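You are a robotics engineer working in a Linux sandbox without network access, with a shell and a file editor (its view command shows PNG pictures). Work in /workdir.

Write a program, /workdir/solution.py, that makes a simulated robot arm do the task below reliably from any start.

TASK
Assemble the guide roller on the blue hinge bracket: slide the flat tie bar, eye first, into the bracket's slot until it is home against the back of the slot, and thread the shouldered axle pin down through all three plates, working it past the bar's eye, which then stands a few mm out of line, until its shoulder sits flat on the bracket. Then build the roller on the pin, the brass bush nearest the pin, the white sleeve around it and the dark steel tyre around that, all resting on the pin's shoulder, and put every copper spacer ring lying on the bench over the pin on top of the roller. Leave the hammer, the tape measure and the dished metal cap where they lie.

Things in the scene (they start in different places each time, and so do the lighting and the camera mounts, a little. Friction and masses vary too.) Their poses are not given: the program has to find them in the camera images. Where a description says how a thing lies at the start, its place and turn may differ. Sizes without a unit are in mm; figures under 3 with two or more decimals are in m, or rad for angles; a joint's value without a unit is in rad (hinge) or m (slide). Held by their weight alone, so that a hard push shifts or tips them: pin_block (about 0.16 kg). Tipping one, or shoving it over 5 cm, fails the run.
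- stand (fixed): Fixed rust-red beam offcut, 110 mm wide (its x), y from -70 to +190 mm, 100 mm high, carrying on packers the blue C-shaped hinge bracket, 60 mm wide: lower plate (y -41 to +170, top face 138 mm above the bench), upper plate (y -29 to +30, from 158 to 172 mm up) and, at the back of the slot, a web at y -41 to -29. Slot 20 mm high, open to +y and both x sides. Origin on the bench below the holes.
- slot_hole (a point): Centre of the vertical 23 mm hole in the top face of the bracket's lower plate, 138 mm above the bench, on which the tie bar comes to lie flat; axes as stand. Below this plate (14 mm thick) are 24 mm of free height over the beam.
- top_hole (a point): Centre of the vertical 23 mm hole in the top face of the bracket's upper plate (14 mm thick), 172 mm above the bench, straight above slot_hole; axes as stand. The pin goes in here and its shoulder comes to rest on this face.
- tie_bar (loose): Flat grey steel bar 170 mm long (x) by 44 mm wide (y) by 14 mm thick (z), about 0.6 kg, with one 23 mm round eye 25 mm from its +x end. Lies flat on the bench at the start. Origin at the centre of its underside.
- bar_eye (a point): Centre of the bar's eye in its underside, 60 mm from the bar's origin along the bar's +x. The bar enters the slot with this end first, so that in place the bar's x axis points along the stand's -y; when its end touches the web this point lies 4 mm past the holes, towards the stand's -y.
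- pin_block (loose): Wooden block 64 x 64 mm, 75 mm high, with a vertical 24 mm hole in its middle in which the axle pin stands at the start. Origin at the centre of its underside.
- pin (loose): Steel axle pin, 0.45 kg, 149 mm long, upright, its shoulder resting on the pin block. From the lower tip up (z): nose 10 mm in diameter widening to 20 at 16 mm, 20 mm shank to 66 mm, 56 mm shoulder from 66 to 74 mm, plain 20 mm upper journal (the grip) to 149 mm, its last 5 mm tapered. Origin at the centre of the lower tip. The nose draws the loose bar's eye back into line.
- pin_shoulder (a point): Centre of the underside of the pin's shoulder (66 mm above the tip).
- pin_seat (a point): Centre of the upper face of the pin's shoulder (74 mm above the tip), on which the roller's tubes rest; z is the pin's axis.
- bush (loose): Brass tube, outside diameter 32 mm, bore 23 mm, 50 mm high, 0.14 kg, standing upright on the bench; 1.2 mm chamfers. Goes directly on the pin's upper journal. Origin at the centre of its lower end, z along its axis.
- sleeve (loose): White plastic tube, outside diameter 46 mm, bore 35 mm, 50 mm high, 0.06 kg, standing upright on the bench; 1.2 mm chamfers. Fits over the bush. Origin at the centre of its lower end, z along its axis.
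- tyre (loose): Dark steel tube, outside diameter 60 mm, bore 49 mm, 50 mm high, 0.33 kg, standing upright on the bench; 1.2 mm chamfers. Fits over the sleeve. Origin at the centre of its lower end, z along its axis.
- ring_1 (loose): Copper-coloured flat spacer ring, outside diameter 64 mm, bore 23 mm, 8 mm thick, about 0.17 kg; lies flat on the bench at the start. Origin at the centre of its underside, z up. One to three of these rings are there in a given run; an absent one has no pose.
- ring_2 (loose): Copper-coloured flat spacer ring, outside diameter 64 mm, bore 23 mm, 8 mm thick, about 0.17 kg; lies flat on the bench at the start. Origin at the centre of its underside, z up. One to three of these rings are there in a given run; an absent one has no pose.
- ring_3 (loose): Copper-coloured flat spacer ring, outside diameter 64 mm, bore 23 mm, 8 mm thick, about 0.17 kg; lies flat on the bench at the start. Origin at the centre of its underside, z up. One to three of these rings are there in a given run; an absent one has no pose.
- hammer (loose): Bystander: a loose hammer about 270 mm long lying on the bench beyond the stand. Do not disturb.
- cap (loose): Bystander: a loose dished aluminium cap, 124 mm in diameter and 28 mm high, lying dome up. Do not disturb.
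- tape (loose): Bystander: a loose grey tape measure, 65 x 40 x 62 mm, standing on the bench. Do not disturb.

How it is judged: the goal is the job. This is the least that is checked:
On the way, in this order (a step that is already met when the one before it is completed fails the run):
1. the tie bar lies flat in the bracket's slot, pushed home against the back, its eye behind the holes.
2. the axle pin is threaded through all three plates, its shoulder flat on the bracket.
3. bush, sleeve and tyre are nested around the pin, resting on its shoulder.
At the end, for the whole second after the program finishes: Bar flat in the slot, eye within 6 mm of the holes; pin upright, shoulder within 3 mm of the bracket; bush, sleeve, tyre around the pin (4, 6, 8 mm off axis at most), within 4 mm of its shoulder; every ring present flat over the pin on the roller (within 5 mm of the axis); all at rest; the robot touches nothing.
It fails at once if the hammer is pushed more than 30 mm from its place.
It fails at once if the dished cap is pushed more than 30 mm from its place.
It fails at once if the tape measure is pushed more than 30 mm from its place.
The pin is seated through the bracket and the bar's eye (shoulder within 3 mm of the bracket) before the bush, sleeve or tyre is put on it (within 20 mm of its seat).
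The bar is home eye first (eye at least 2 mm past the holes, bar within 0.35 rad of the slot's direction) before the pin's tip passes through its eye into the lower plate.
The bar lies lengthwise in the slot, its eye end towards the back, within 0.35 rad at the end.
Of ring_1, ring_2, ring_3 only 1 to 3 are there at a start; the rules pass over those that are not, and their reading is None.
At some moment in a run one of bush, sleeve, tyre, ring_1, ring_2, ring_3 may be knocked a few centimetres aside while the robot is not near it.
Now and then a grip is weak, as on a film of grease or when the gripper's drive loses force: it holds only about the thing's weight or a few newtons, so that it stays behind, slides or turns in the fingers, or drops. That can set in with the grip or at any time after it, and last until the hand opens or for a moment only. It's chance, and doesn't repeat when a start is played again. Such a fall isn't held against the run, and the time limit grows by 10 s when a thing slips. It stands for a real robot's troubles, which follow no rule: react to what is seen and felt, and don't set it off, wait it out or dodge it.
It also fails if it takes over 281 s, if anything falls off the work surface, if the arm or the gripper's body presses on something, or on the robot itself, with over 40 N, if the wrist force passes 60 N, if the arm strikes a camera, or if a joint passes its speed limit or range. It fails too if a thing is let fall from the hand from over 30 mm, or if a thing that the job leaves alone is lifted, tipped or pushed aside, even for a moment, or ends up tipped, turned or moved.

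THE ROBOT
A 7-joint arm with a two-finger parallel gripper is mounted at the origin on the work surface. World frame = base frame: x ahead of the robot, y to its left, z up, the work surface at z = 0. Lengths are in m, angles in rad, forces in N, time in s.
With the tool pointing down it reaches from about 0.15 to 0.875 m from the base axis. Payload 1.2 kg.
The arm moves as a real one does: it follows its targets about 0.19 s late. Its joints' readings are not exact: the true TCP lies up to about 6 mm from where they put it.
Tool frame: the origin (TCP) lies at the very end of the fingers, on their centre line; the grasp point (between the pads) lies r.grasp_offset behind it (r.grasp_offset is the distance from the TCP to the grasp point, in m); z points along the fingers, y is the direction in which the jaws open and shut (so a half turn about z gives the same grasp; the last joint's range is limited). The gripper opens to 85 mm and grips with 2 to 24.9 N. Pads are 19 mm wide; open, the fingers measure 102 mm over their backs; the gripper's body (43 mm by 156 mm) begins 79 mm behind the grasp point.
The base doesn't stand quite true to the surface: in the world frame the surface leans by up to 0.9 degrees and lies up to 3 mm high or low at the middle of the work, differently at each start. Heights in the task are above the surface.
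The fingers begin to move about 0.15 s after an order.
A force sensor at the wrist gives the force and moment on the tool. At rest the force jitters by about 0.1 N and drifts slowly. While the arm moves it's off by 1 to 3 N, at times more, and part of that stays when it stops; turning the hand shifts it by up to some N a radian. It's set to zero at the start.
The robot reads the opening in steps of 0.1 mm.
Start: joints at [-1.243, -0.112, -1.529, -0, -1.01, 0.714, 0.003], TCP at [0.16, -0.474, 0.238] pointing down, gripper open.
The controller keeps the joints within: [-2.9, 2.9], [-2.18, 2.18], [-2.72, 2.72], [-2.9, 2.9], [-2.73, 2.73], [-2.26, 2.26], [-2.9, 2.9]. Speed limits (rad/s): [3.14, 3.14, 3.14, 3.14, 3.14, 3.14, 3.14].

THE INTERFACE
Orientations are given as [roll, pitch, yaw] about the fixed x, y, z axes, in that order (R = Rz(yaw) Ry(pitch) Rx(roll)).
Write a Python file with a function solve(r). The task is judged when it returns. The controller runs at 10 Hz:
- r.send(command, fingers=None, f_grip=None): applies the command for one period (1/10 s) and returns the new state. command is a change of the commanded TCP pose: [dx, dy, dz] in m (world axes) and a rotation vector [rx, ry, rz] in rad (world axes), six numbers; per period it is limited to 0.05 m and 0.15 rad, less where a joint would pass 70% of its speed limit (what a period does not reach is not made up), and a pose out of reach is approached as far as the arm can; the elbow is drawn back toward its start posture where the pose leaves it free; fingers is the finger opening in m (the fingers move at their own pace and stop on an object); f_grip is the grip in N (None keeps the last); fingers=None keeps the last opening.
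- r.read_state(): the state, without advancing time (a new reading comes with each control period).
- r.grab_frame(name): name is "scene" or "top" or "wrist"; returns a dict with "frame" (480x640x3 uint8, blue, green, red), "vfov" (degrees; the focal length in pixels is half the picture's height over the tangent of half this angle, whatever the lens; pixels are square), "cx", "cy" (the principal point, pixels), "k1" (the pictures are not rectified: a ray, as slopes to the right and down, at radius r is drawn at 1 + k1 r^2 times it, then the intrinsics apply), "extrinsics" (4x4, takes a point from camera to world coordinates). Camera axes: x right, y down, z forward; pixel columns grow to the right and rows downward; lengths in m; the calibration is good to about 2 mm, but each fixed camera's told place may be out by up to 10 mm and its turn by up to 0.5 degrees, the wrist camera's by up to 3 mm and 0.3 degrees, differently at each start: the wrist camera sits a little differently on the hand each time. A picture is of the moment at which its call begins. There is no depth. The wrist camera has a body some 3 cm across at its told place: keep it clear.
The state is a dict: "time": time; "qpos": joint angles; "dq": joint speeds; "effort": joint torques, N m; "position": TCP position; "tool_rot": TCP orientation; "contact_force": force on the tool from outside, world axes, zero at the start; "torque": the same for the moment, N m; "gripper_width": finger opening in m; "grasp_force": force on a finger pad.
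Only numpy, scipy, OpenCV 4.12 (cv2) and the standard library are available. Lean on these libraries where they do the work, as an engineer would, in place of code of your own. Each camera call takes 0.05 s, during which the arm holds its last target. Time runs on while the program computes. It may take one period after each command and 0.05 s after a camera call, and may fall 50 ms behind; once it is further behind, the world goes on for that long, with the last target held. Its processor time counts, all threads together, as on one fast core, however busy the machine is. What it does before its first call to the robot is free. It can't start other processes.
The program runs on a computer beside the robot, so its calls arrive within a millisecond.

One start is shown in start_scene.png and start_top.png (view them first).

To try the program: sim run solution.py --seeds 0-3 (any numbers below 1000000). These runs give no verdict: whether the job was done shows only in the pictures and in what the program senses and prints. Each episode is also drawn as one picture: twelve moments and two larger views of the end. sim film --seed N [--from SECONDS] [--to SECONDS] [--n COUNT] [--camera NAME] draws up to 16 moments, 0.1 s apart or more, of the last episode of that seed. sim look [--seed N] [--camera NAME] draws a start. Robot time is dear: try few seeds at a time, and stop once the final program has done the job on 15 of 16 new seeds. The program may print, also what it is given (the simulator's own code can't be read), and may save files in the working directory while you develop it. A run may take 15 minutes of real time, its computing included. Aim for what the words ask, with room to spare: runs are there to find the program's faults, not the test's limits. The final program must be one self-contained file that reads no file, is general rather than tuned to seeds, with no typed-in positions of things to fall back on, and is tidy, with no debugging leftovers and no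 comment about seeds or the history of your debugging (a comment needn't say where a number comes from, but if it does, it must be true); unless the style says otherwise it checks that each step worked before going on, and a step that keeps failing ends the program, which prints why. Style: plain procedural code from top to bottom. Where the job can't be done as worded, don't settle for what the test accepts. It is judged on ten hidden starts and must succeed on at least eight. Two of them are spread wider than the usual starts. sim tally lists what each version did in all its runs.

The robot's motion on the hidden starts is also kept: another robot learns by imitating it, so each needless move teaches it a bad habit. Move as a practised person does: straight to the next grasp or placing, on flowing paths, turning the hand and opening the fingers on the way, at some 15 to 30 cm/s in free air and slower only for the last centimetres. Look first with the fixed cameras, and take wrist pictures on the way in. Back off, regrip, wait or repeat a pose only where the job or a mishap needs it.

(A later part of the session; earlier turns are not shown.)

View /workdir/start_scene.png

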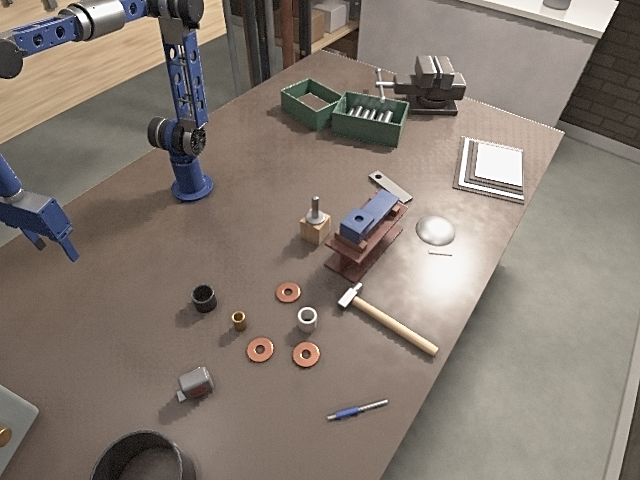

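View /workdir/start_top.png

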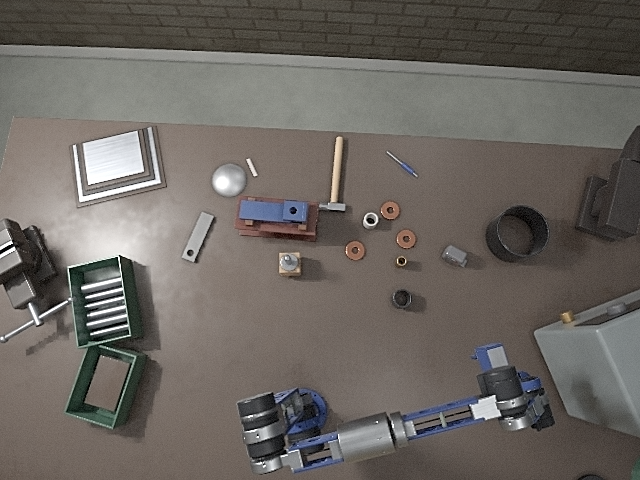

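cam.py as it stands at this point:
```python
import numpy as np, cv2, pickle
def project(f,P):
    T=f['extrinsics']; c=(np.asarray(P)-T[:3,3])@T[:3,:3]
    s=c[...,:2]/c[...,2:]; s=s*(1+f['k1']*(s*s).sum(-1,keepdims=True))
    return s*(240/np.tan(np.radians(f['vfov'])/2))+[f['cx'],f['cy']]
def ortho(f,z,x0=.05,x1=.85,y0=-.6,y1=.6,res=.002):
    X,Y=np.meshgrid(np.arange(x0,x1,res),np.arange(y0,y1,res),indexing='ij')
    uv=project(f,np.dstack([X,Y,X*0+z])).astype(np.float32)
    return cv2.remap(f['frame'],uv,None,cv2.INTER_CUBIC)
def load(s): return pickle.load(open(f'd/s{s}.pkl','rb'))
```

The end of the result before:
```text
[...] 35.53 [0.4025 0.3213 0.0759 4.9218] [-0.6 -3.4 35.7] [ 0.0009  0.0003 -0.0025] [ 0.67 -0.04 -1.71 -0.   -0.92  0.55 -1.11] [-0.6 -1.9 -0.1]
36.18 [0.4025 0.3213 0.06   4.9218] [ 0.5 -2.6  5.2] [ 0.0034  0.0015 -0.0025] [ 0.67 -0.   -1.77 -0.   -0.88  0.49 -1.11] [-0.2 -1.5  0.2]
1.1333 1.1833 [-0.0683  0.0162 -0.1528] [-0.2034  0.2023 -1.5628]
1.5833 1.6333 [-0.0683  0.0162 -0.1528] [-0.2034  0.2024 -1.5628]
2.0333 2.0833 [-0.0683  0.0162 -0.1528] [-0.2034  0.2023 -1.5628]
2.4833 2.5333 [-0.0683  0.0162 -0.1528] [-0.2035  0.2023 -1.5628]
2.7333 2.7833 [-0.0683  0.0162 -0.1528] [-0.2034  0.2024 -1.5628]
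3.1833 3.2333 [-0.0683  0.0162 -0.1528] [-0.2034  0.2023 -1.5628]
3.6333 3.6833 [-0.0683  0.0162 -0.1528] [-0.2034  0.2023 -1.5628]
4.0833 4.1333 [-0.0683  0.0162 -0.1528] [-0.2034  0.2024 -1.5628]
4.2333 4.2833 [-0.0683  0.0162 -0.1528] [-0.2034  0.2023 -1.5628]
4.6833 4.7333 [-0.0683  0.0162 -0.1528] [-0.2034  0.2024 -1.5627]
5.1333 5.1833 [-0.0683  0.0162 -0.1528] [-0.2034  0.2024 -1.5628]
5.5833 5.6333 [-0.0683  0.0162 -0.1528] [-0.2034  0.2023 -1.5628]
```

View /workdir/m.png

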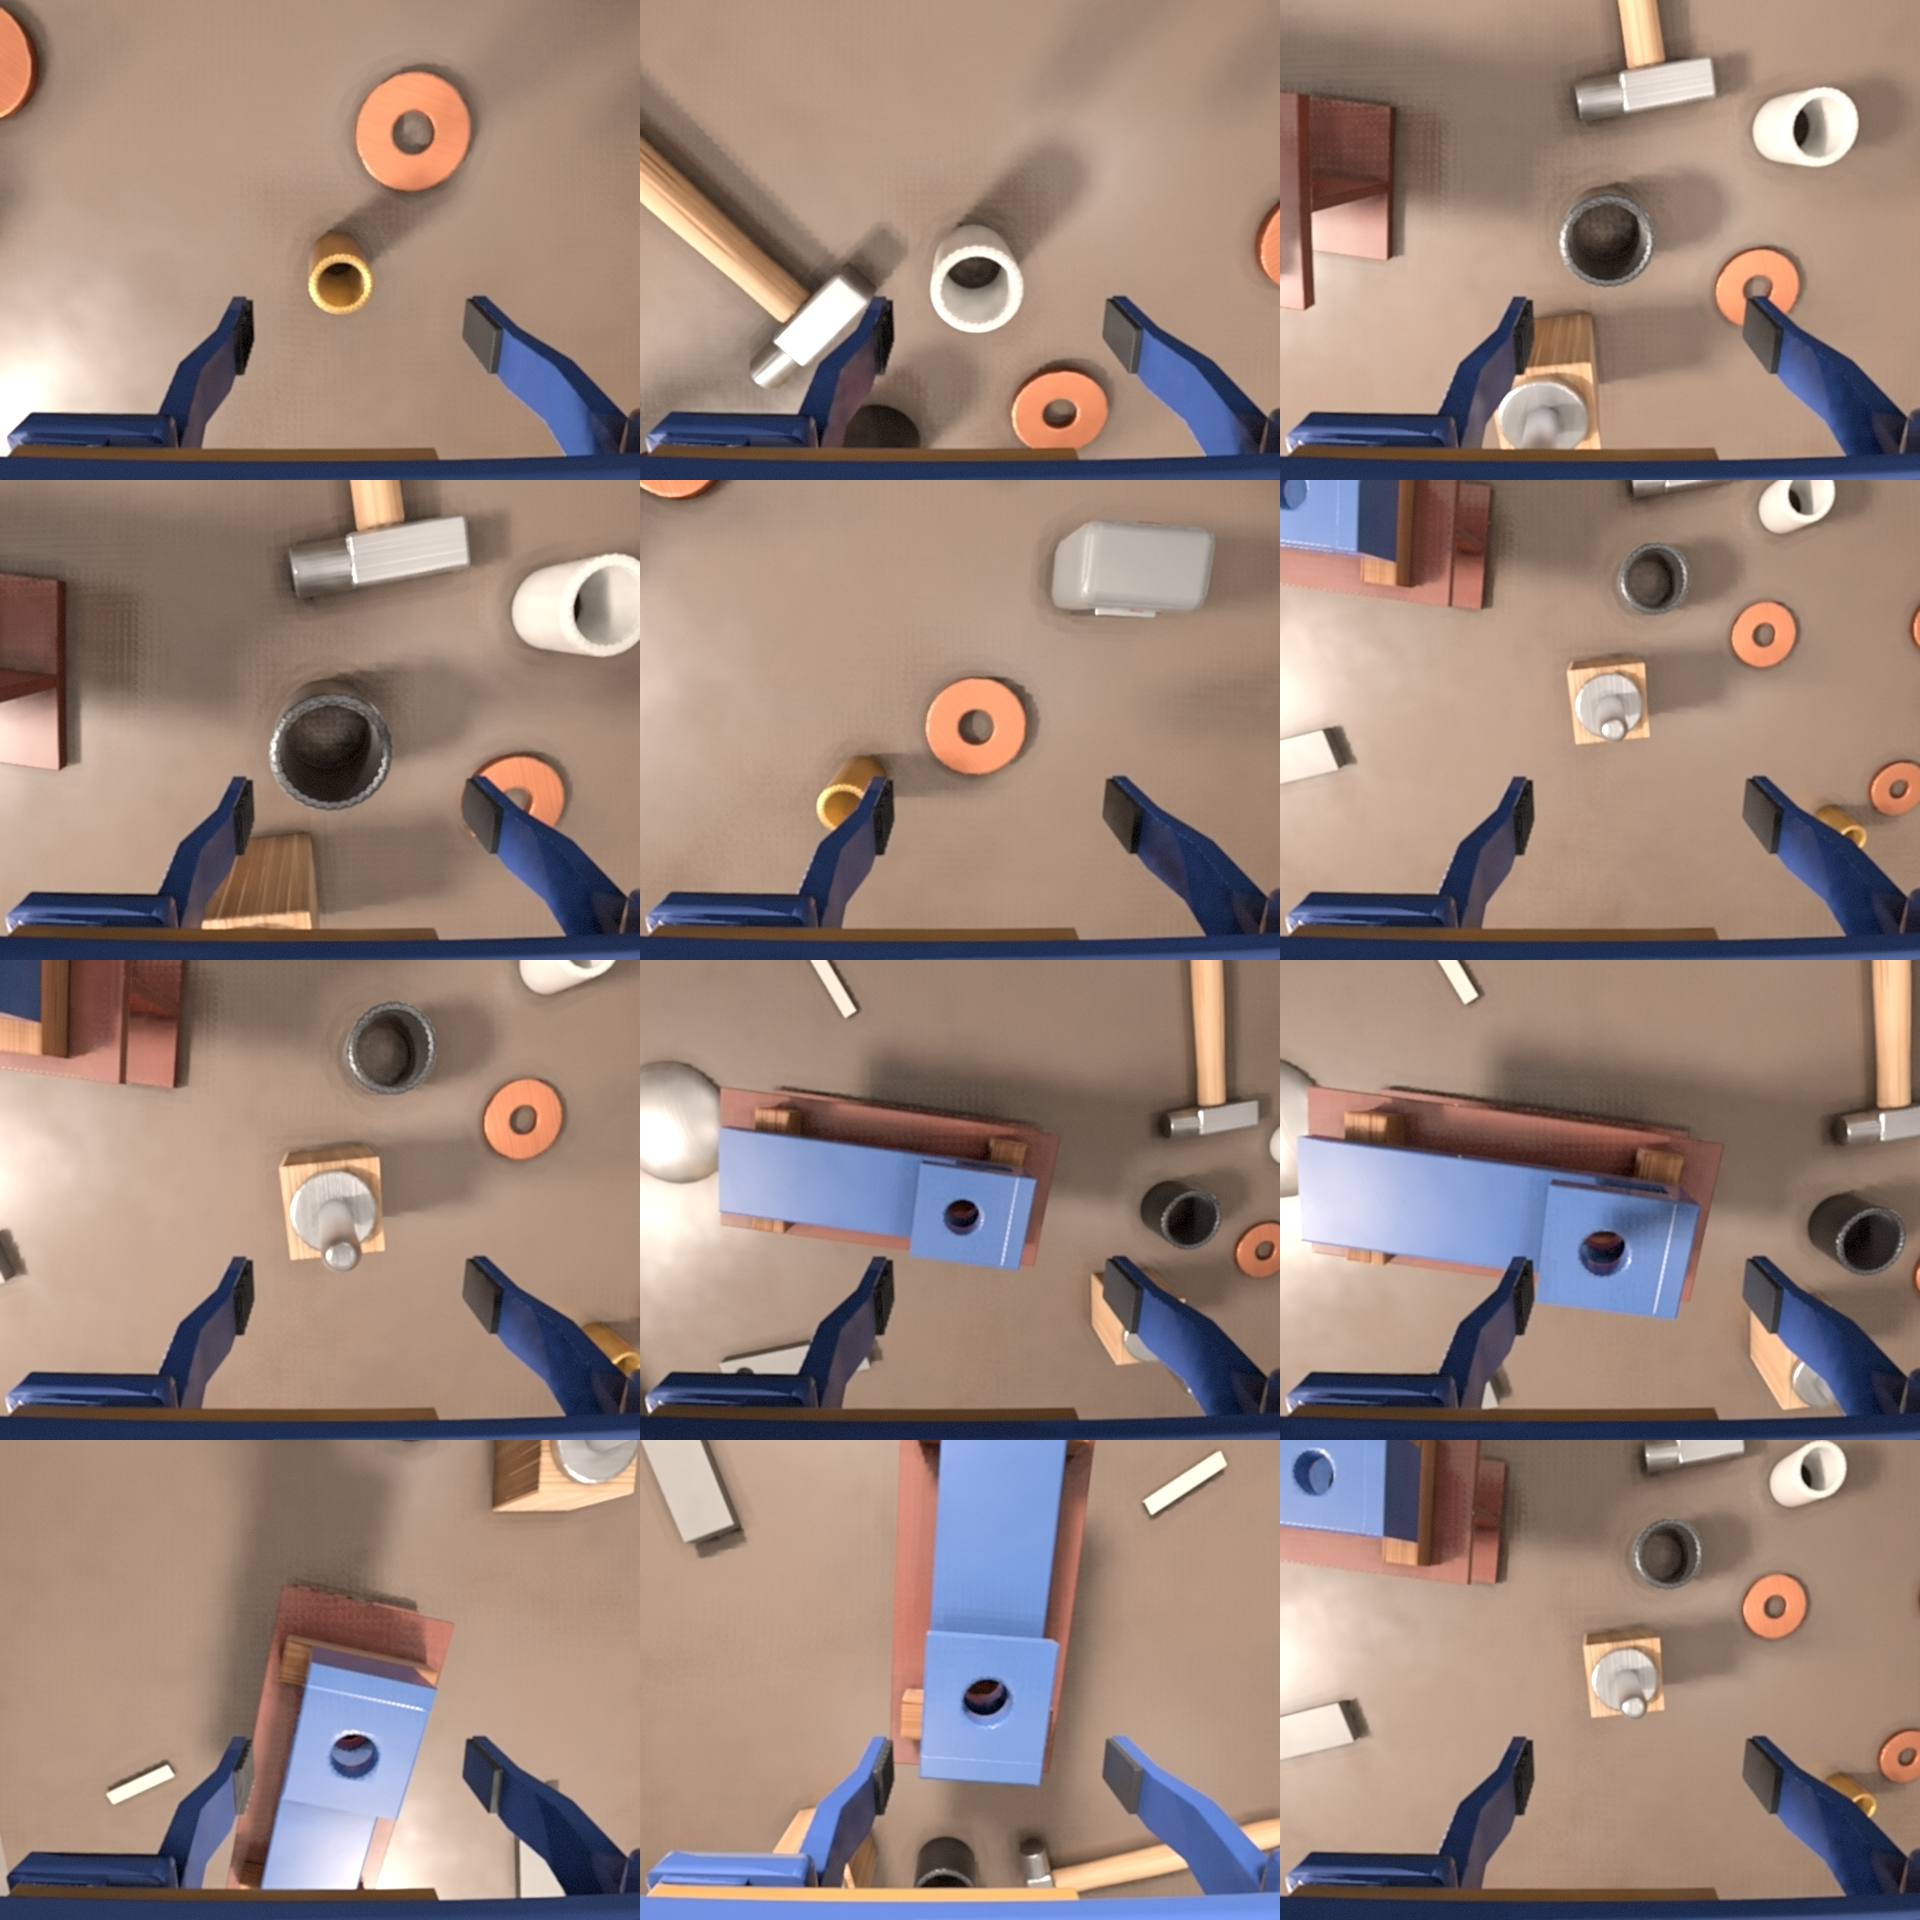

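```bash
cd /workdir; cat > a2.py <<'E'
from cam import *
from scipy.spatial.transform import Rotation as Rot
np.set_printoptions(precision=4,suppress=True,linewidth=200)
rows=[]
for sd in range(24):
    s,fr=load(sd); f=dict(fr['wrist'])
    T=np.eye(4);T[:3,:3]=Rot.from_euler('xyz',s['tool_rot']).as_matrix();T[:3,3]=s['position']
    X=np.linalg.inv(T)@f['extrinsics'];print(sd,X[:3,3],Rot.from_matrix(X[:3,:3]).as_rotvec(),s['gripper_width'],s['qpos'])
    f['extrinsics']=X
    if sd in(0,1,2,6,8,13):
        o=[]
        for sg,x0 in((1,190),(-1,435)):
            im=cv2.resize(f['frame'][280:400,x0:x0+95],None,fx=5,fy=5,interpolation=cv2.INTER_CUBIC)
            p=project(f,[[a*.0095,sg*.0423,z] for a,z in((-1,0),(1,0),(1,-.023),(-1,-.023))])
            for q in p: cv2.circle(im,tuple(((q-[x0,280]+.5)*5).astype(int)),3,(0,0,255),-1)
            o.append(im)
        rows.append(np.hstack(o))
cv2.imwrite('m.png',np.vstack([np.hstack(rows[i*2:i*2+2]) for i in range(3)]))
E
python3 a2.py
```

View /workdir/m.png

```text
0 [-0.0684  0.0162 -0.1528] [-0.203   0.2019 -1.5628] 0.08458800000000001 [-1.24   -0.1078 -1.5338  0.0001 -1.0157  0.7119  0.0035]
1 [-0.0683  0.0162 -0.1528] [-0.2034  0.2023 -1.5628] 0.08458800000000001 [-1.2459 -0.1078 -1.5338  0.0028 -1.0158  0.7113  0.0035]
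2 [-0.0682  0.0161 -0.1527] [-0.2037  0.2027 -1.5626] 0.08458800000000001 [-1.2399 -0.1078 -1.5338  0.003  -1.0157  0.7112  0.0034]
3 [-0.0682  0.0162 -0.1528] [-0.2035  0.2024 -1.5627] 0.08458800000000001 [-1.2398 -0.1078 -1.5338  0.003  -1.0155  0.7111  0.003 ]
4 [-0.0683  0.0162 -0.1528] [-0.2034  0.2023 -1.5627] 0.08458800000000001 [-1.2458 -0.1079 -1.5295  0.0029 -1.0158  0.7113  0.0031]
5 [-0.0683  0.0162 -0.1528] [-0.2034  0.2023 -1.5627] 0.08458800000000001 [-1.2399 -0.1079 -1.5295  0.0001 -1.0158  0.7119  0.0034]
6 [-0.0683  0.0162 -0.1528] [-0.2034  0.2023 -1.5628] 0.08458800000000001 [-1.2427 -0.1078 -1.5338  0.     -1.0157  0.7113  0.0032]
7 [-0.0682  0.0162 -0.1527] [-0.2039  0.2029 -1.5626] 0.08458800000000001 [-1.2399 -0.1078 -1.5338  0.003  -1.0157  0.7112  0.003 ]
8 [-0.0683  0.0162 -0.1528] [-0.2035  0.2024 -1.5628] 0.08458800000000001 [-1.2459 -0.1078 -1.5338  0.0001 -1.0156  0.7112  0.0032]
9 [-0.0683  0.0162 -0.1528] [-0.2035  0.2025 -1.5628] 0.08458800000000001 [-1.2427 -0.1078 -1.5338  0.0029 -1.0155  0.7112  0.0035]
10 [-0.0683  0.0162 -0.1528] [-0.2032  0.2022 -1.5628] 0.08458800000000001 [-1.2459 -0.1078 -1.5338  0.0001 -1.0157  0.7115  0.0032]
11 [-0.0683  0.0162 -0.1528] [-0.2034  0.2023 -1.5628] 0.08458800000000001 [-1.2399 -0.1079 -1.5338  0.0028 -1.0155  0.7111  0.0035]
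12 [-0.0683  0.0162 -0.1528] [-0.2034  0.2023 -1.5628] 0.08458800000000001 [-1.2399 -0.1079 -1.5295  0.0029 -1.0156  0.7112  0.0035]
13 [-0.0683  0.0162 -0.1528] [-0.2035  0.2025 -1.5627] 0.08458800000000001 [-1.2458 -0.1078 -1.5338  0.0028 -1.0157  0.7112  0.0032]
14 [-0.0683  0.0162 -0.1528] [-0.2033  0.2022 -1.5628] 0.08458800000000001 [-1.24   -0.1078 -1.5339  0.     -1.0155  0.7111  0.0035]
15 [-0.0683  0.0162 -0.1528] [-0.2034  0.2023 -1.5628] 0.08458800000000001 [-1.2399 -0.1079 -1.5295  0.0001 -1.0158  0.7115  0.0033]
16 [-0.0683  0.0162 -0.1528] [-0.2034  0.2023 -1.5628] 0.08458800000000001 [-1.2458 -0.1078 -1.5338  0.     -1.0155  0.7111  0.0033]
17 [-0.0683  0.0162 -0.1528] [-0.2031  0.202  -1.5628] 0.08458800000000001 [-1.2399 -0.1078 -1.5338  0.003  -1.0157  0.7121  0.0032]
18 [-0.0683  0.0162 -0.1528] [-0.2034  0.2024 -1.5628] 0.08458800000000001 [-1.2399 -0.1078 -1.5338 -0.     -1.0156  0.7111  0.0029]
19 [-0.0683  0.0162 -0.1528] [-0.2033  0.2022 -1.5627] 0.08458800000000001 [-1.2399 -0.1078 -1.5338  0.003  -1.0158  0.7113  0.0033]
20 [-0.0683  0.0163 -0.1528] [-0.2033  0.2021 -1.5628] 0.08458800000000001 [-1.24   -0.1079 -1.5338  0.0028 -1.0157  0.7112  0.0036]
21 [-0.0683  0.0162 -0.1528] [-0.2035  0.2024 -1.5628] 0.08458800000000001 [-1.2427 -0.1078 -1.5338  0.0001 -1.0155  0.7111  0.0031]
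22 [-0.0683  0.0162 -0.1528] [-0.2034  0.2024 -1.5628] 0.08458800000000001 [-1.2427 -0.1078 -1.5338  0.     -1.0156  0.7111  0.0032]
23 [-0.0683  0.0162 -0.1528] [-0.2033  0.2022 -1.5628] 0.08458800000000001 [-1.2419 -0.1079 -1.5338  0.0029 -1.0156  0.7112  0.0035]
```

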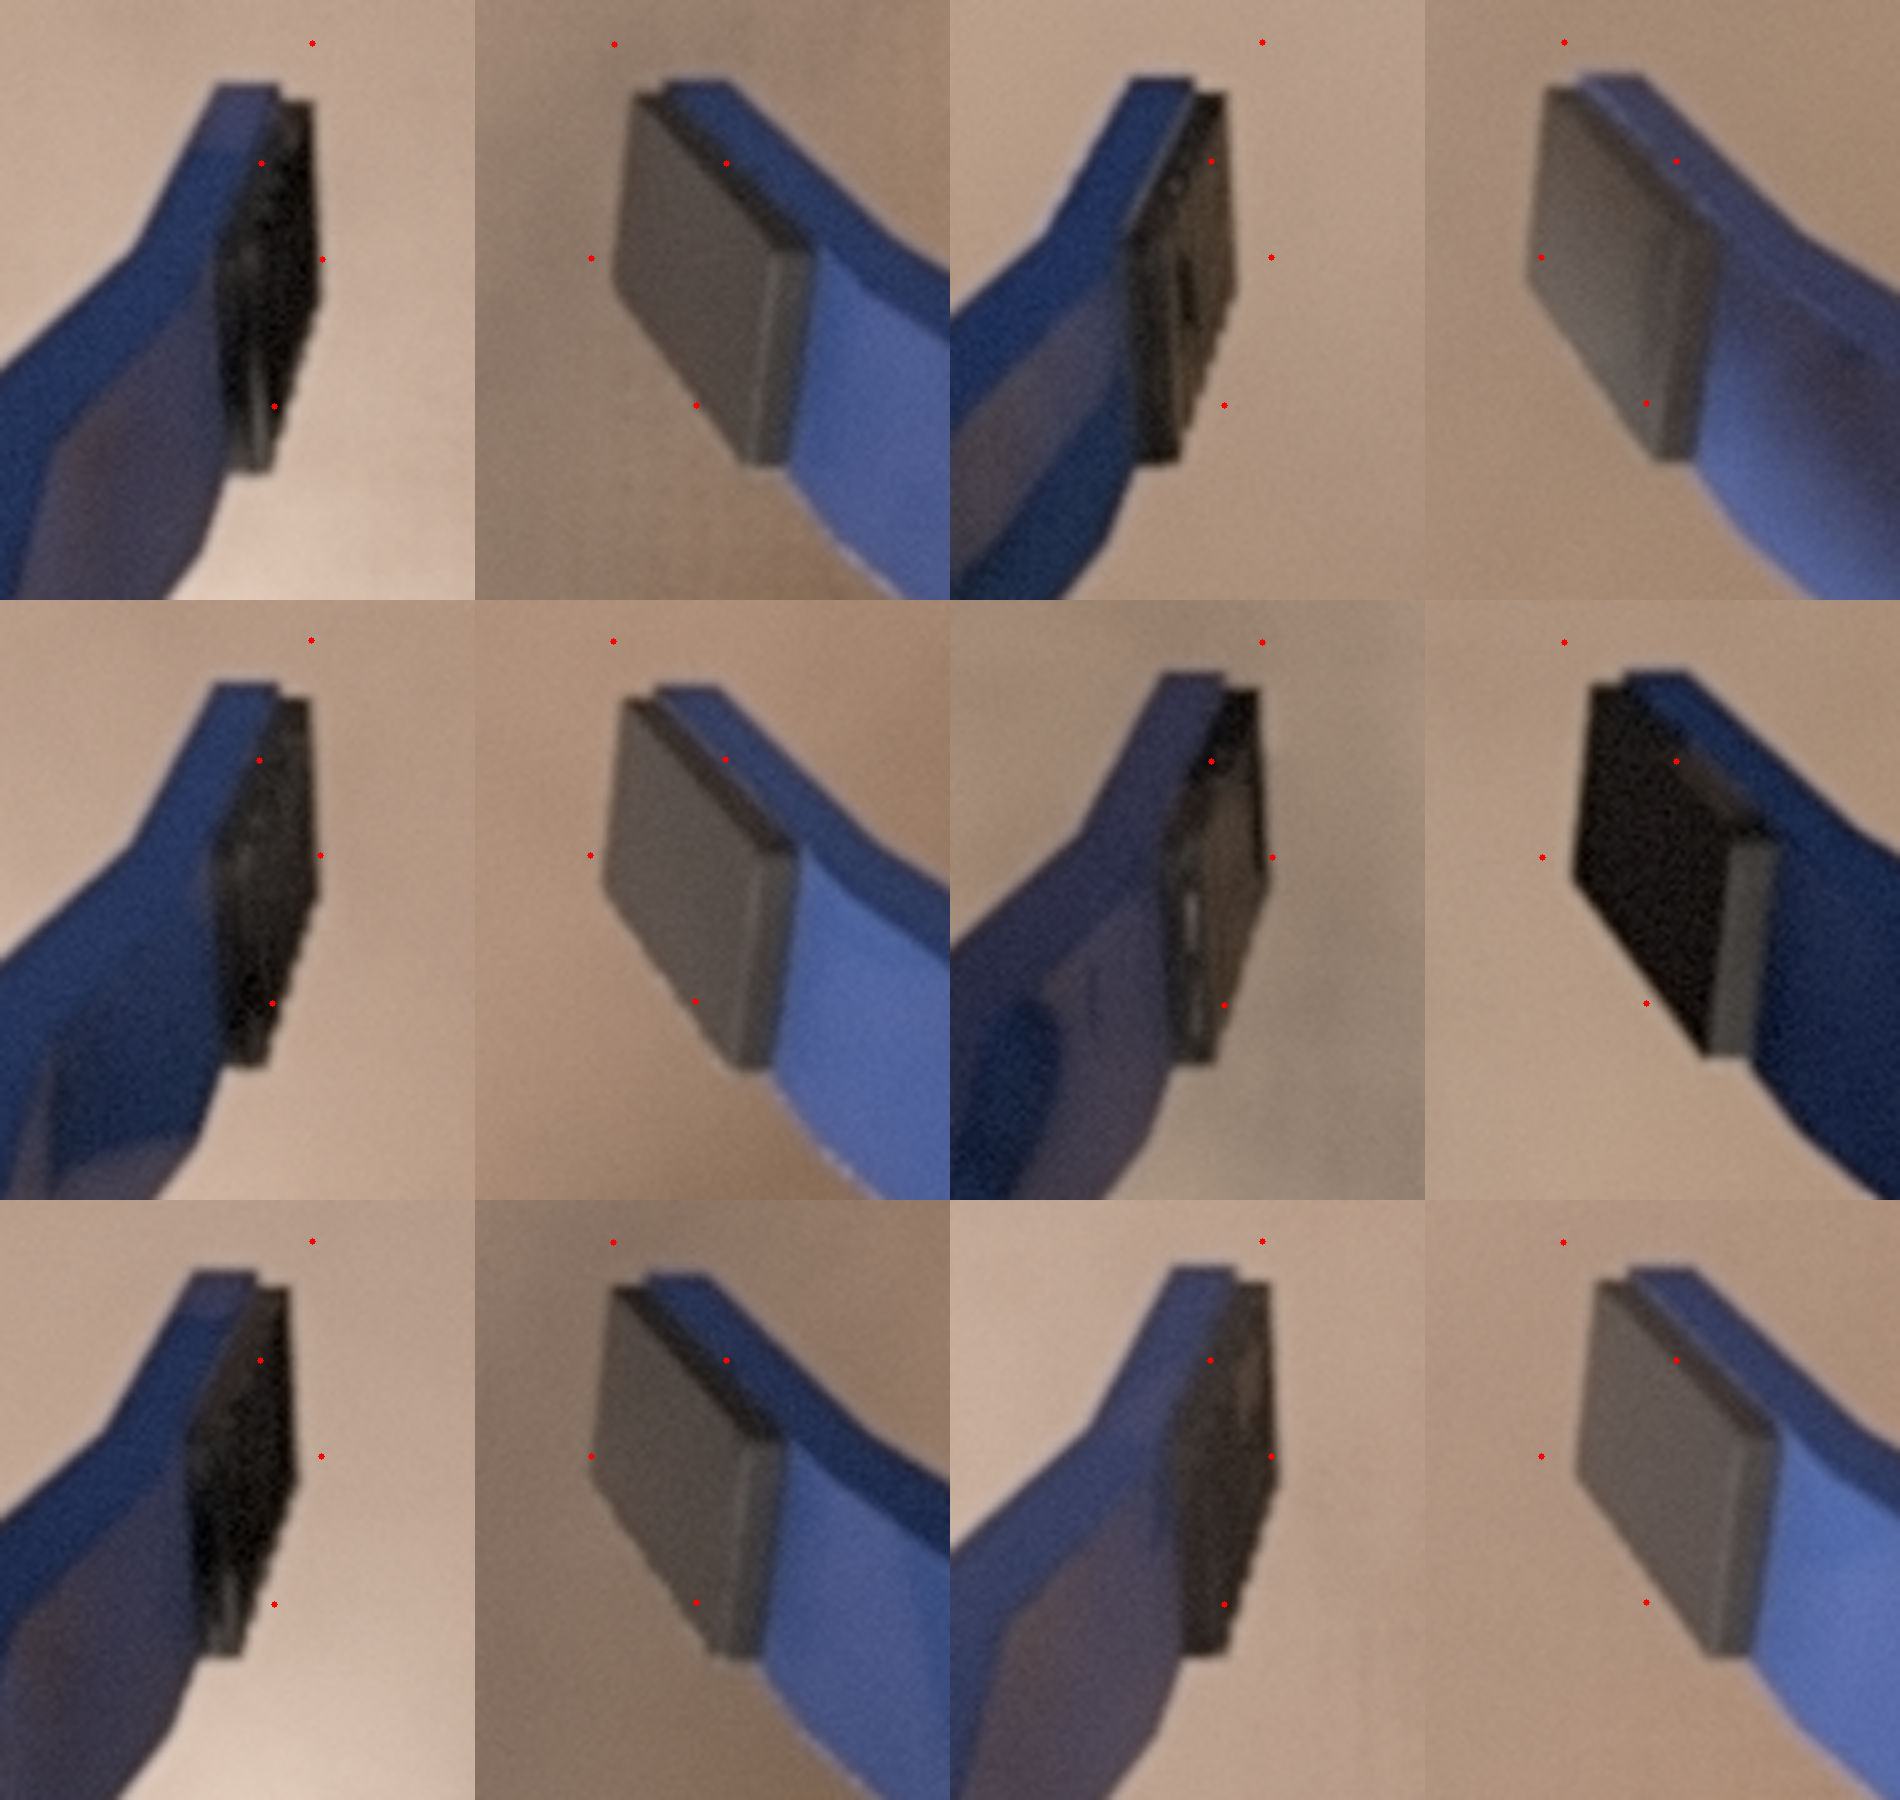

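```bash
cd /workdir; cat > fine.py <<'E'
import numpy as np, cv2
from cam import project
from scipy.spatial.transform import Rotation as Rot
def circle(r,z,x=0,n=48):
    a=np.linspace(0,2*np.pi,n,endpoint=False); c,s=np.cos(a),np.sin(a)
    return np.c_[(x+r*c)/1000,r*s/1000,np.full(n,z/1000),-s,c,0*a]
def line(p,q,n):
    p,q=np.array(p)/1000,np.array(q)/1000
    return np.c_[np.linspace(p,q,n+2)[1:-1],np.tile((q-p)/np.linalg.norm(q-p),(n,1))]
def outline(corners,z,step=5):
    return np.vstack([line((*p,z),(*q,z),int(np.hypot(p[0]-q[0],p[1]-q[1])/step)) for p,q in zip(corners,corners[1:])])
def tube(o,i): return np.vstack([circle(o/2-.6,49.4),circle(i/2+.6,49.4)])
EDGES={'bush':tube(32,23),'sleeve':tube(46,35),'tyre':tube(60,49),
 'ring':np.vstack([circle(32,8,n=64),circle(11.5,8,n=32)]),
 'pin':np.vstack([circle(28,8,n=72)]),
 'bar':np.vstack([outline([(-85,-22),(85,-22),(85,22),(-85,22),(-85,-22)],14,4),circle(11.5,14,60,32)]),
 'stand':np.vstack([outline([(-30,-30),(41,-30),(41,30),(-30,30),(-30,-30)],172,3),circle(11.5,172,n=32),outline([(-45,-30),(-170,-30),(-170,30),(-45,30)],138)])}
def rot_z(a): return Rot.from_rotvec([0,0,a]).as_matrix()
def behind_hand(shot,pts):
    R,p=shot['tool'][:3,:3],shot['tool'][:3,3]
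    q=(pts-p)@R; eye=(shot['extrinsics'][:3,3]-p)@R
    z=np.array([0,-.008,-.016,-.025,-.035,-.045,-.055,-.065])[:,None]
    t=(z-eye[2])/(q[:,2]-eye[2])
    x=eye[0]+t*(q[:,0]-eye[0]); y=abs(eye[1]+t*(q[:,1]-eye[1]))-shot['width']/2
    flare=np.maximum(-z-.02,0)*.35
    return ((t<1)&(abs(x)<.012+flare/2)&(y>-.0015)&(y<.011+flare)).any(0)
def fit_edges(shot,edges,pose,free,reaches=(6,3,2),dbg=None):
    pose=np.array(pose,float); img=shot['soft']
    for reach in reaches:
        R=rot_z(pose[3]); arm=edges[:,:3]@R.T; pts=arm+pose[:3]
        uv=project(shot,pts)
        t=project(shot,pts+1e-4*edges[:,3:]@R.T)-uv
        n=np.c_[t[:,1],-t[:,0]]/np.linalg.norm(t,axis=1,keepdims=True)
        ok=(uv>8).all(1)&(uv<[632,412]).all(1)
        if 'tool' in shot: ok&=~behind_hand(shot,pts)
        if ok.sum()<.3*len(ok): return pose,0.
        uv,n,pts,arm=uv[ok],n[ok],pts[ok],arm[ok]
        s=np.arange(-reach-1.5,reach+1.6,.5)
        prof=cv2.remap(img,(uv[:,None]+s[:,None]*n[:,None]).astype(np.float32),None,cv2.INTER_LINEAR)
        g=np.linalg.norm(prof[:,4:]-prof[:,:-4],axis=2); s=s[2:-2]
        mid=g[:,1:-1]; peak=np.where((mid>=g[:,:-2])&(mid>=g[:,2:]),mid,0)*np.exp(-.5*(s[1:-1]/reach)**2)
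        k=peak.argmax(1)+1; i=np.arange(len(k)); a,b,c=g[i,k-1],g[i,k],g[i,k+1]
        d=s[k]+.25*np.clip((a-c)/np.minimum(a-2*b+c,-1e-6),-1,1)
        w=np.clip((peak.max(1)-6)/20,0,1)
        moves=[*np.eye(3),np.c_[-arm[:,1],arm[:,0],0*d]]
        J=np.array([((project(shot,pts+1e-4*moves[j])-uv)*n).sum(1)/1e-4 for j in free]).T
        step=np.zeros(len(free))
        for scale in (reach/2,reach/3,reach/4,reach/4):
            ww=w/(1+((d-J@step)/scale)**2)
            step=np.linalg.solve(J.T@(J*ww[:,None])+1e-2*np.eye(len(free)),J.T@(ww*d))
        pose[list(free)]+=step
    if dbg is not None:
        for q,e,ww in zip(uv+d[:,None]*n,d-J@step,w): dbg.append((q,abs(e)<1 and ww>.2))
    return pose,float(((abs(d-J@step)<1)&(w>.2)).mean())
def search(shot,edges,pose,reach):
    """best horizontal shift"""
    res=.001; pose=np.array(pose,float)
    top=edges[abs(edges[:,2]-edges[0,2])<.002]; R=rot_z(pose[3])
    p=np.rint((top[:,:3]@R.T)[:,:2]/res).astype(int); t=top[:,3:]@R.T
    m=abs(p).max(0)+1; k=int(reach/res)
    X,Y=np.meshgrid(*[pose[i]+res*np.arange(-m[i]-k,m[i]+k+1) for i in(0,1)],indexing='ij')
    view=cv2.remap(shot['soft'],project(shot,np.dstack([X,Y,np.full_like(X,pose[2]+top[0,2])])).astype(np.float32),None,cv2.INTER_LINEAR,borderMode=cv2.BORDER_REPLICATE)
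    gx,gy=cv2.Sobel(view,-1,0,1),cv2.Sobel(view,-1,1,0)
    xx,yy,xy=(gx*gx).sum(2),(gy*gy).sum(2),(gx*gy).sum(2)
    f=[cv2.GaussianBlur(v/(xx+yy+80**2),(0,0),.8) for v in(yy-xx,-2*xy)]
    score=np.zeros((2*k+1,2*k+1),np.float32)
    for (i,j),(tx,ty,_) in zip(p+m,t):
        score+=np.float32(tx*tx-ty*ty)*f[0][i:i+2*k+1,j:j+2*k+1]+np.float32(2*tx*ty)*f[1][i:i+2*k+1,j:j+2*k+1]
    _,v,_,(j,i)=cv2.minMaxLoc(score)
    pose[:2]+=res*np.array([i-k,j-k])
    return pose,v/len(p)
def prep(f,s):
    f=dict(f);T=np.eye(4);T[:3,:3]=Rot.from_euler('xyz',s['tool_rot']).as_matrix();T[:3,3]=s['position']
    f['tool']=T;f['width']=s['gripper_width'];f['soft']=cv2.GaussianBlur(f['frame'].astype(np.float32),(0,0),.7);return f
E
cat > a3.py <<'E'
from fine import *
import pickle,time
np.set_printoptions(precision=1,suppress=True,linewidth=200)
P,eye,by,hole,sy,log,shots=pickle.load(open('d/fly2.pkl','rb'))
G={k:[*v,0,0] for k,v in P.items()};G['pin'][2]=.075;G['stand']=[*hole,0,sy]
for k,g in G.items():
  print(k,np.array(g)*1000)
  for n,(tag,e,s,f,_) in enumerate(shots):
    f=prep(f,s);uv=project(f,np.array(g[:3])+[0,0,EDGES[k][0,2]])
    if not(60<uv[0]<580 and 50<uv[1]<350) or (k!='stand' and n%2 and not e):continue
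    t=time.time();p,v=search(f,EDGES[k],g,.04);t1=time.time()-t
    ex=(3,) if k=='stand' else ()
    p1,q1=fit_edges(f,EDGES[k],p,(0,1)+ex);t2=time.time()-t
    p2,q2=fit_edges(f,EDGES[k],p1,(0,1,2)+ex)
    print(n,int(e),uv.round(),'z%.0f'%(s['position'][2]*1000),'%.2f'%v,p1*1000,'%.2f'%q1,p2*1000,'%.2f'%q2,'%.0f %.0fms'%(t1*1e3,t2*1e3))
E
python3 a3.py
```

```text
ring [ 350.  -382.5    0.     0. ]
0 0 [133. 216.] z234 0.88 [ 351.9 -374.6    0.     0. ] 1.00 [ 352.1 -374.4   -0.6    0. ] 1.00 4 6ms
2 0 [370. 128.] z207 0.85 [ 352.5 -377.4    0.     0. ] 0.84 [ 352.3 -378.    -5.9    0. ] 0.99 3 4ms
4 1 [386. 133.] z205 0.85 [ 352.6 -377.6    0.     0. ] 0.82 [ 352.  -378.5   -6.7    0. ] 0.96 3 4ms
6 0 [419. 131.] z93 0.83 [ 352.4 -378.     0.     0. ] 0.45 [ 351.8 -378.8   -4.7    0. ] 0.88 3 4ms
8 1 [422. 132.] z85 0.82 [ 352.2 -378.1    0.     0. ] 0.50 [ 351.7 -378.8   -4.4    0. ] 0.88 3 4ms
10 0 [510. 229.] z106 0.84 [ 353.  -379.1    0.     0. ] 0.71 [ 350.9 -380.2   -4.7    0. ] 0.97 3 4ms
28 0 [387. 277.] z101 0.86 [ 351.5 -380.     0.     0. ] 0.78 [ 350.2 -380.5   -3.7    0. ] 0.97 3 4ms
30 1 [340. 249.] z105 0.87 [ 351.1 -379.7    0.     0. ] 0.81 [ 350.2 -379.8   -3.     0. ] 0.94 3 4ms
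32 0 [329. 212.] z236 0.87 [ 350.9 -379.1    0.     0. ] 0.98 [ 350.1 -379.3   -4.9    0. ] 1.00 3 4ms
34 1 [331. 208.] z244 0.86 [ 351.  -379.1    0.     0. ] 0.96 [ 350.2 -379.3   -4.2    0. ] 1.00 3 4ms
36 0 [417. 241.] z251 0.84 [ 352.3 -379.6    0.     0. ] 0.98 [ 350.5 -381.3   -7.1    0. ] 1.00 3 4ms
pin [472.5 -55.   75.    0. ]
38 0 [291. 201.] z261 0.69 [467.3 -51.   75.    0. ] 0.79 [467.  -50.9  72.8   0. ] 0.83 3 4ms
40 1 [332. 220.] z265 0.65 [467.3 -51.3  75.    0. ] 0.75 [465.6 -51.8  69.    0. ] 0.81 2 4ms
42 0 [337. 245.] z186 0.57 [466.4 -52.3  75.    0. ] 0.65 [465.5 -52.3  71.8   0. ] 0.69 3 4ms
43 1 [337. 245.] z185 0.57 [466.3 -52.3  75.    0. ] 0.67 [465.6 -52.3  71.5   0. ] 0.69 2 3ms
44 0 [335. 232.] z216 0.57 [466.3 -52.2  75.    0. ] 0.61 [465.3 -52.2  70.    0. ] 0.72 2 3ms
46 1 [333. 220.] z264 0.65 [467.2 -51.3  75.    0. ] 0.75 [465.6 -51.8  69.6   0. ] 0.78 2 3ms
48 0 [433. 305.] z265 0.59 [467.5 -53.4  75.    0. ] 0.67 [465.2 -55.1  68.5   0. ] 0.71 3 4ms
bush [ 315. -305.    0.    0.]
0 0 [128. 316.] z234 0.82 [ 315.6 -298.5    0.     0. ] 0.84 [ 329.9 -265.3  -52.7    0. ] 0.46 2 4ms
2 0 [320. 225.] z207 0.84 [ 316.3 -302.6    0.     0. ] 0.78 [ 315.2 -301.6   -5.2    0. ] 0.85 2 3ms
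4 1 [334. 229.] z205 0.84 [ 316.3 -302.8    0.     0. ] 0.76 [ 315.3 -302.3   -4.2    0. ] 0.85 2 3ms
6 0 [343. 277.] z93 0.87 [ 315.7 -302.8    0.     0. ] 0.71 [ 314.5 -302.3   -3.3    0. ] 0.80 2 3ms
8 1 [344. 283.] z85 0.86 [ 315.6 -302.8    0.     0. ] 0.69 [ 314.5 -302.3   -2.8    0. ] 0.78 2 3ms
30 1 [205. 328.] z105 0.46 [ 314. -304.    0.    0.] 0.00 [ 314. -304.    0.    0.] 0.00 2 3ms
32 0 [241. 260.] z236 0.84 [ 314.4 -304.     0.     0. ] 0.83 [ 308.2 -299.7  -19.3    0. ] 0.65 2 3ms
34 1 [245. 255.] z244 0.83 [ 314.5 -303.9    0.     0. ] 0.84 [ 303.7 -296.2  -35.6    0. ] 0.34 2 3ms
36 0 [343. 289.] z251 0.82 [ 315.8 -305.     0.     0. ] 0.76 [ 274.3 -312.5 -108.     0. ] 0.36 2 4ms
sleeve [ 640. -225.    0.    0.]
12 0 [298. 210.] z155 0.87 [ 639.8 -218.6    0.     0. ] 0.44 [ 640.6 -220.3    6.7    0. ] 0.52 2 4ms
14 1 [337. 242.] z165 0.85 [ 639.4 -219.3    0.     0. ] 0.44 [ 641.4 -220.6    6.7    0. ] 0.50 2 3ms
16 0 [344. 283.] z86 0.81 [ 639.  -219.9    0.     0. ] 0.50 [ 640.6 -220.6    3.4    0. ] 0.59 2 3ms
17 1 [344. 284.] z85 0.81 [ 638.9 -219.9    0.     0. ] 0.52 [ 640.5 -220.6    3.3    0. ] 0.56 2 4ms
18 0 [363. 231.] z93 0.78 [ 639.3 -220.2    0.     0. ] 0.38 [ 640.7 -220.4    3.4    0. ] 0.51 2 4ms
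20 0 [548. 129.] z144 0.59 [ 641.6 -221.7    0.     0. ] 0.47 [ 641.8 -223.9   -4.2    0. ] 0.51 2 3ms
21 1 [547. 130.] z145 0.59 [ 641.6 -221.7    0.     0. ] 0.51 [ 641.7 -223.9   -4.3    0. ] 0.51 2 4ms
22 0 [571. 131.] z120 0.63 [ 641.6 -221.6    0.     0. ] 0.51 [ 641.7 -223.6   -3.3    0. ] 0.53 2 3ms
tyre [ 567.5 -100.     0.     0. ]
20 0 [337. 247.] z144 0.69 [570.2 -93.6   0.    0. ] 0.77 [569.5 -93.4  -2.3   0. ] 0.72 3 4ms
21 1 [337. 247.] z145 0.69 [570.2 -93.5   0.    0. ] 0.75 [569.8 -93.5  -1.6   0. ] 0.70 3 4ms
22 0 [339. 260.] z120 0.66 [570.2 -93.9   0.    0. ] 0.80 [569.9 -93.9  -0.7   0. ] 0.82 3 4ms
24 1 [343. 280.] z85 0.64 [570. -94.   0.   0.] 0.80 [570.3 -94.    0.7   0. ] 0.80 3 4ms
26 0 [182. 160.] z90 0.72 [570.  -91.6   0.    0. ] 0.59 [570.  -92.3   1.7   0. ] 0.73 3 4ms
38 0 [346.  84.] z261 0.57 [571.8 -91.1   0.    0. ] 0.67 [571.7 -91.1   1.1   0. ] 0.68 3 4ms
40 1 [384. 104.] z265 0.57 [572.  -91.6   0.    0. ] 0.65 [571.8 -91.5   1.8   0. ] 0.65 3 4ms
42 0 [402.  96.] z186 0.60 [572.2 -92.5   0.    0. ] 0.62 [571.8 -92.3   1.7   0. ] 0.64 3 4ms
43 1 [403.  96.] z185 0.59 [572.1 -92.6   0.    0. ] 0.68 [571.8 -92.4   1.5   0. ] 0.66 3 4ms
44 0 [395.  98.] z216 0.58 [572.  -92.1   0.    0. ] 0.60 [571.6 -91.8   2.5   0. ] 0.64 3 4ms
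46 1 [384. 104.] z264 0.57 [572.  -91.7   0.    0. ] 0.66 [571.7 -91.5   2.    0. ] 0.65 3 4ms
48 0 [479. 194.] z265 0.64 [572.6 -93.1   0.    0. ] 0.78 [572.2 -94.   -2.7   0. ] 0.77 3 4ms
50 0 [556. 267.] z265 0.61 [573.6 -94.3   0.    0. ] 0.69 [571.5 -97.8  -6.3   0. ] 0.76 3 4ms
51 1 [556. 267.] z265 0.60 [573.7 -94.5   0.    0. ] 0.74 [572.3 -96.8  -4.1   0. ] 0.76 3 4ms
52 0 [571. 277.] z240 0.59 [573.7 -95.    0.    0. ] 0.74 [571.9 -97.8  -4.9   0. ] 0.70 3 4ms
stand [ 620.   117.5    0.  4607.7]
48 0 [199. 134.] z265 0.74 [ 614.3  130.4    0.  4567.9] 0.78 [ 614.2  128.8    3.8 4569.7] 0.99 4 5ms
49 0 [327. 234.] z264 0.76 [ 614.1  128.     0.  4568.2] 0.79 [ 615.1  127.9    3.7 4570.5] 0.90 4 6ms
50 0 [339. 248.] z265 0.78 [ 614.1  127.7    0.  4569.1] 0.87 [ 615.2  127.8    3.6 4570.8] 0.90 4 5ms
51 1 [338. 248.] z265 0.78 [ 614.1  127.8    0.  4568.4] 0.82 [ 615.2  127.8    3.8 4571.3] 0.89 4 5ms
52 0 [340. 262.] z240 0.78 [ 614.1  127.7    0.  4569.4] 0.69 [ 615.1  127.7    3.4 4571.5] 0.88 4 5ms
53 0 [344. 281.] z206 0.71 [ 613.9  127.5    0.  4570.5] 0.58 [ 614.9  127.5    3.1 4571.9] 0.85 4 5ms
54 1 [344. 281.] z205 0.71 [ 613.9  127.5    0.  4570.8] 0.58 [ 614.9  127.5    3.1 4571.9] 0.85 3 5ms
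55 0 [344. 282.] z205 0.70 [ 613.9  127.6    0.  4571. ] 0.60 [ 614.9  127.7    3.  4571.8] 0.86 3 5ms
56 0 [344. 284.] z205 0.71 [ 614.2  129.2    0.  4572.7] 0.60 [ 615.2  128.5    3.8 4574.5] 0.86 3 5ms
57 0 [346. 287.] z205 0.72 [ 614.7  130.5    0.  4560.4] 0.56 [ 615.8  129.7    3.3 4564.6] 0.96 4 5ms
58 0 [349. 288.] z205 0.70 [ 615.7  131.1    0.  4558.4] 0.60 [ 616.5  130.1    3.6 4569.3] 0.86 4 5ms
59 0 [349. 289.] z205 0.70 [ 616.1  131.2    0.  4558.1] 0.53 [ 616.8  130.     3.8 4569.9] 0.91 3 5ms
60 1 [349. 289.] z205 0.70 [ 616.3  131.1    0.  4560.8] 0.52 [ 616.8  130.     3.7 4569.9] 0.90 3 4ms
61 0 [349. 289.] z205 0.70 [ 616.   131.1    0.  4558.4] 0.58 [ 616.7  130.     3.8 4570.2] 0.86 3 5ms
62 0 [347. 288.] z205 0.69 [ 615.4  130.8    0.  4559.8] 0.55 [ 616.1  130.1    3.2 4572.6] 0.91 3 5ms
63 0 [345. 287.] z205 0.72 [ 614.6  130.2    0.  4565. ] 0.46 [ 615.6  129.5    3.3 4564.1] 0.99 3 5ms
64 0 [344. 284.] z205 0.70 [ 614.2  128.9    0.  4572.7] 0.61 [ 615.2  128.3    3.7 4574.7] 0.86 3 5ms
65 0 [344. 280.] z205 0.71 [ 614.1  126.7    0.  4570.8] 0.60 [ 615.   127.1    3.  4571.5] 0.85 3 5ms
66 0 [346. 277.] z205 0.71 [ 614.9  125.3    0.  4576.6] 0.54 [ 616.4  127.5    5.  4570.7] 0.78 3 5ms
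67 0 [349. 276.] z205 0.66 [ 616.6  124.2    0.  4579.5] 0.49 [ 616.9  125.6    3.9 4571.6] 0.81 4 5ms
68 0 [351. 276.] z205 0.68 [ 617.7  124.2    0.  4578.5] 0.61 [ 617.5  125.3    2.9 4571.3] 0.91 4 5ms
69 0 [351. 276.] z204 0.70 [ 618.   124.2    0.  4578.7] 0.61 [ 617.8  125.3    2.8 4571.2] 0.93 3 5ms
70 1 [351. 276.] z204 0.70 [ 618.   124.2    0.  4577.9] 0.61 [ 617.8  125.3    2.8 4571.6] 0.92 3 5ms
71 0 [350. 261.] z228 0.71 [ 618.   124.4    0.  4571. ] 0.72 [ 617.7  126.1    3.8 4570.7] 0.74 3 5ms
```

```bash
cd /workdir; cat > a4.py <<'E'
from fine import *
from cam import load
np.set_printoptions(precision=2,suppress=True,linewidth=200)
def pads(w,h,z0,z1):
    E=[]
    for s in(-1,1):
        y=s*w/2
        E+=[line((-h,y,z0),(h,y,z0),12),line((h,y,z0),(h,y,z1),12),line((-h,y,z0),(-h,y+s*2.5,z0),3),line((h,y,z1),(h,y+s*3,z1),3)]
    return np.vstack(E)
S=[]
for sd in range(24):
    s,fr=load(sd);f=prep(fr['wrist'],s);f['extrinsics']=np.linalg.inv(f.pop('tool'))@f['extrinsics'];S.append(f)
for h,z0,z1 in[(9.5,0,-23),(9.5,-.5,-22.5),(9,0,-23),(9.5,0,-25),(9,0,-25),(9.5,0,-26),(8.5,0,-25),(9.5,0,-24)]:
    O=[];D=[]
    for f in S:
        E=pads(84.6,h,z0,z1)
        p,v=search(f,E[abs(E[:,2]-z0/1000)<1e-5],[0,0,0,0],.007)
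        p,q=fit_edges(f,E,[.002,p[1],0,0],(0,1,2),(10,6,3,2));O.append([*p[:3]*1000,q])
    O=np.array(O);print(h,z0,z1,O.mean(0),O.std(0),O[0])
    if z1==-23 and h==9.5: print(O.T)
E
python3 a4.py
```

```text
9.5 0 -23 [ 0.06  0.47 -3.61  0.76] [1.29 1.07 1.22 0.07] [ 0.74 -0.52 -3.53  0.8 ]
[[ 0.74  0.59  1.78 -0.94 -0.57 -2.66 -0.52 -0.51  1.58  0.31  1.42  1.79 -1.42  0.36  0.93 -0.86  1.15 -2.36  1.14  0.21 -0.8  -1.71  1.98 -0.07]
 [-0.52  2.33 -0.17  0.28  0.36 -0.38 -0.61  1.12  1.55 -0.83  2.37 -0.52  0.6  -1.15 -0.32  3.05  0.79  0.85 -0.06  1.82  0.26  0.27  0.09  0.1 ]
 [-3.53 -3.16 -2.59 -4.03 -0.66 -1.75 -5.18 -3.58 -4.23 -3.76 -1.69 -2.25 -4.81 -4.52 -3.28 -4.57 -4.36 -5.05 -5.   -2.84 -3.87 -3.95 -2.44 -5.54]
 [ 0.8   0.8   0.8   0.78  0.62  0.8   0.8   0.82  0.68  0.62  0.67  0.8   0.8   0.62  0.77  0.8   0.8   0.8   0.8   0.8   0.78  0.8   0.72  0.78]]
9.5 -0.5 -22.5 [-0.17  0.44 -3.01  0.79] [1.27 1.07 1.23 0.04] [ 0.73 -0.54 -3.02  0.78]
9 0 -23 [ 0.57  0.46 -3.64  0.77] [1.17 1.08 1.25 0.05] [ 1.43 -0.5  -3.64  0.82]
9.5 0 -25 [-0.06  0.44 -3.79  0.81] [1.17 1.07 1.27 0.02] [ 1.04 -0.5  -3.86  0.75]
9 0 -25 [ 0.81  0.48 -3.83  0.8 ] [1.18 1.08 1.28 0.06] [ 1.93 -0.44 -3.76  0.7 ]
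9.5 0 -26 [-0.14  0.43 -3.67  0.88] [1.17 1.07 1.26 0.02] [ 0.81 -0.53 -3.72  0.82]
8.5 0 -25 [ 0.9   0.45 -3.65  0.9 ] [1.16 1.07 1.27 0.03] [ 1.95 -0.49 -3.7   0.8 ]
9.5 0 -24 [ 0.03  0.46 -3.66  0.76] [1.21 1.06 1.23 0.07] [ 1.37 -0.45 -3.76  0.62]
```

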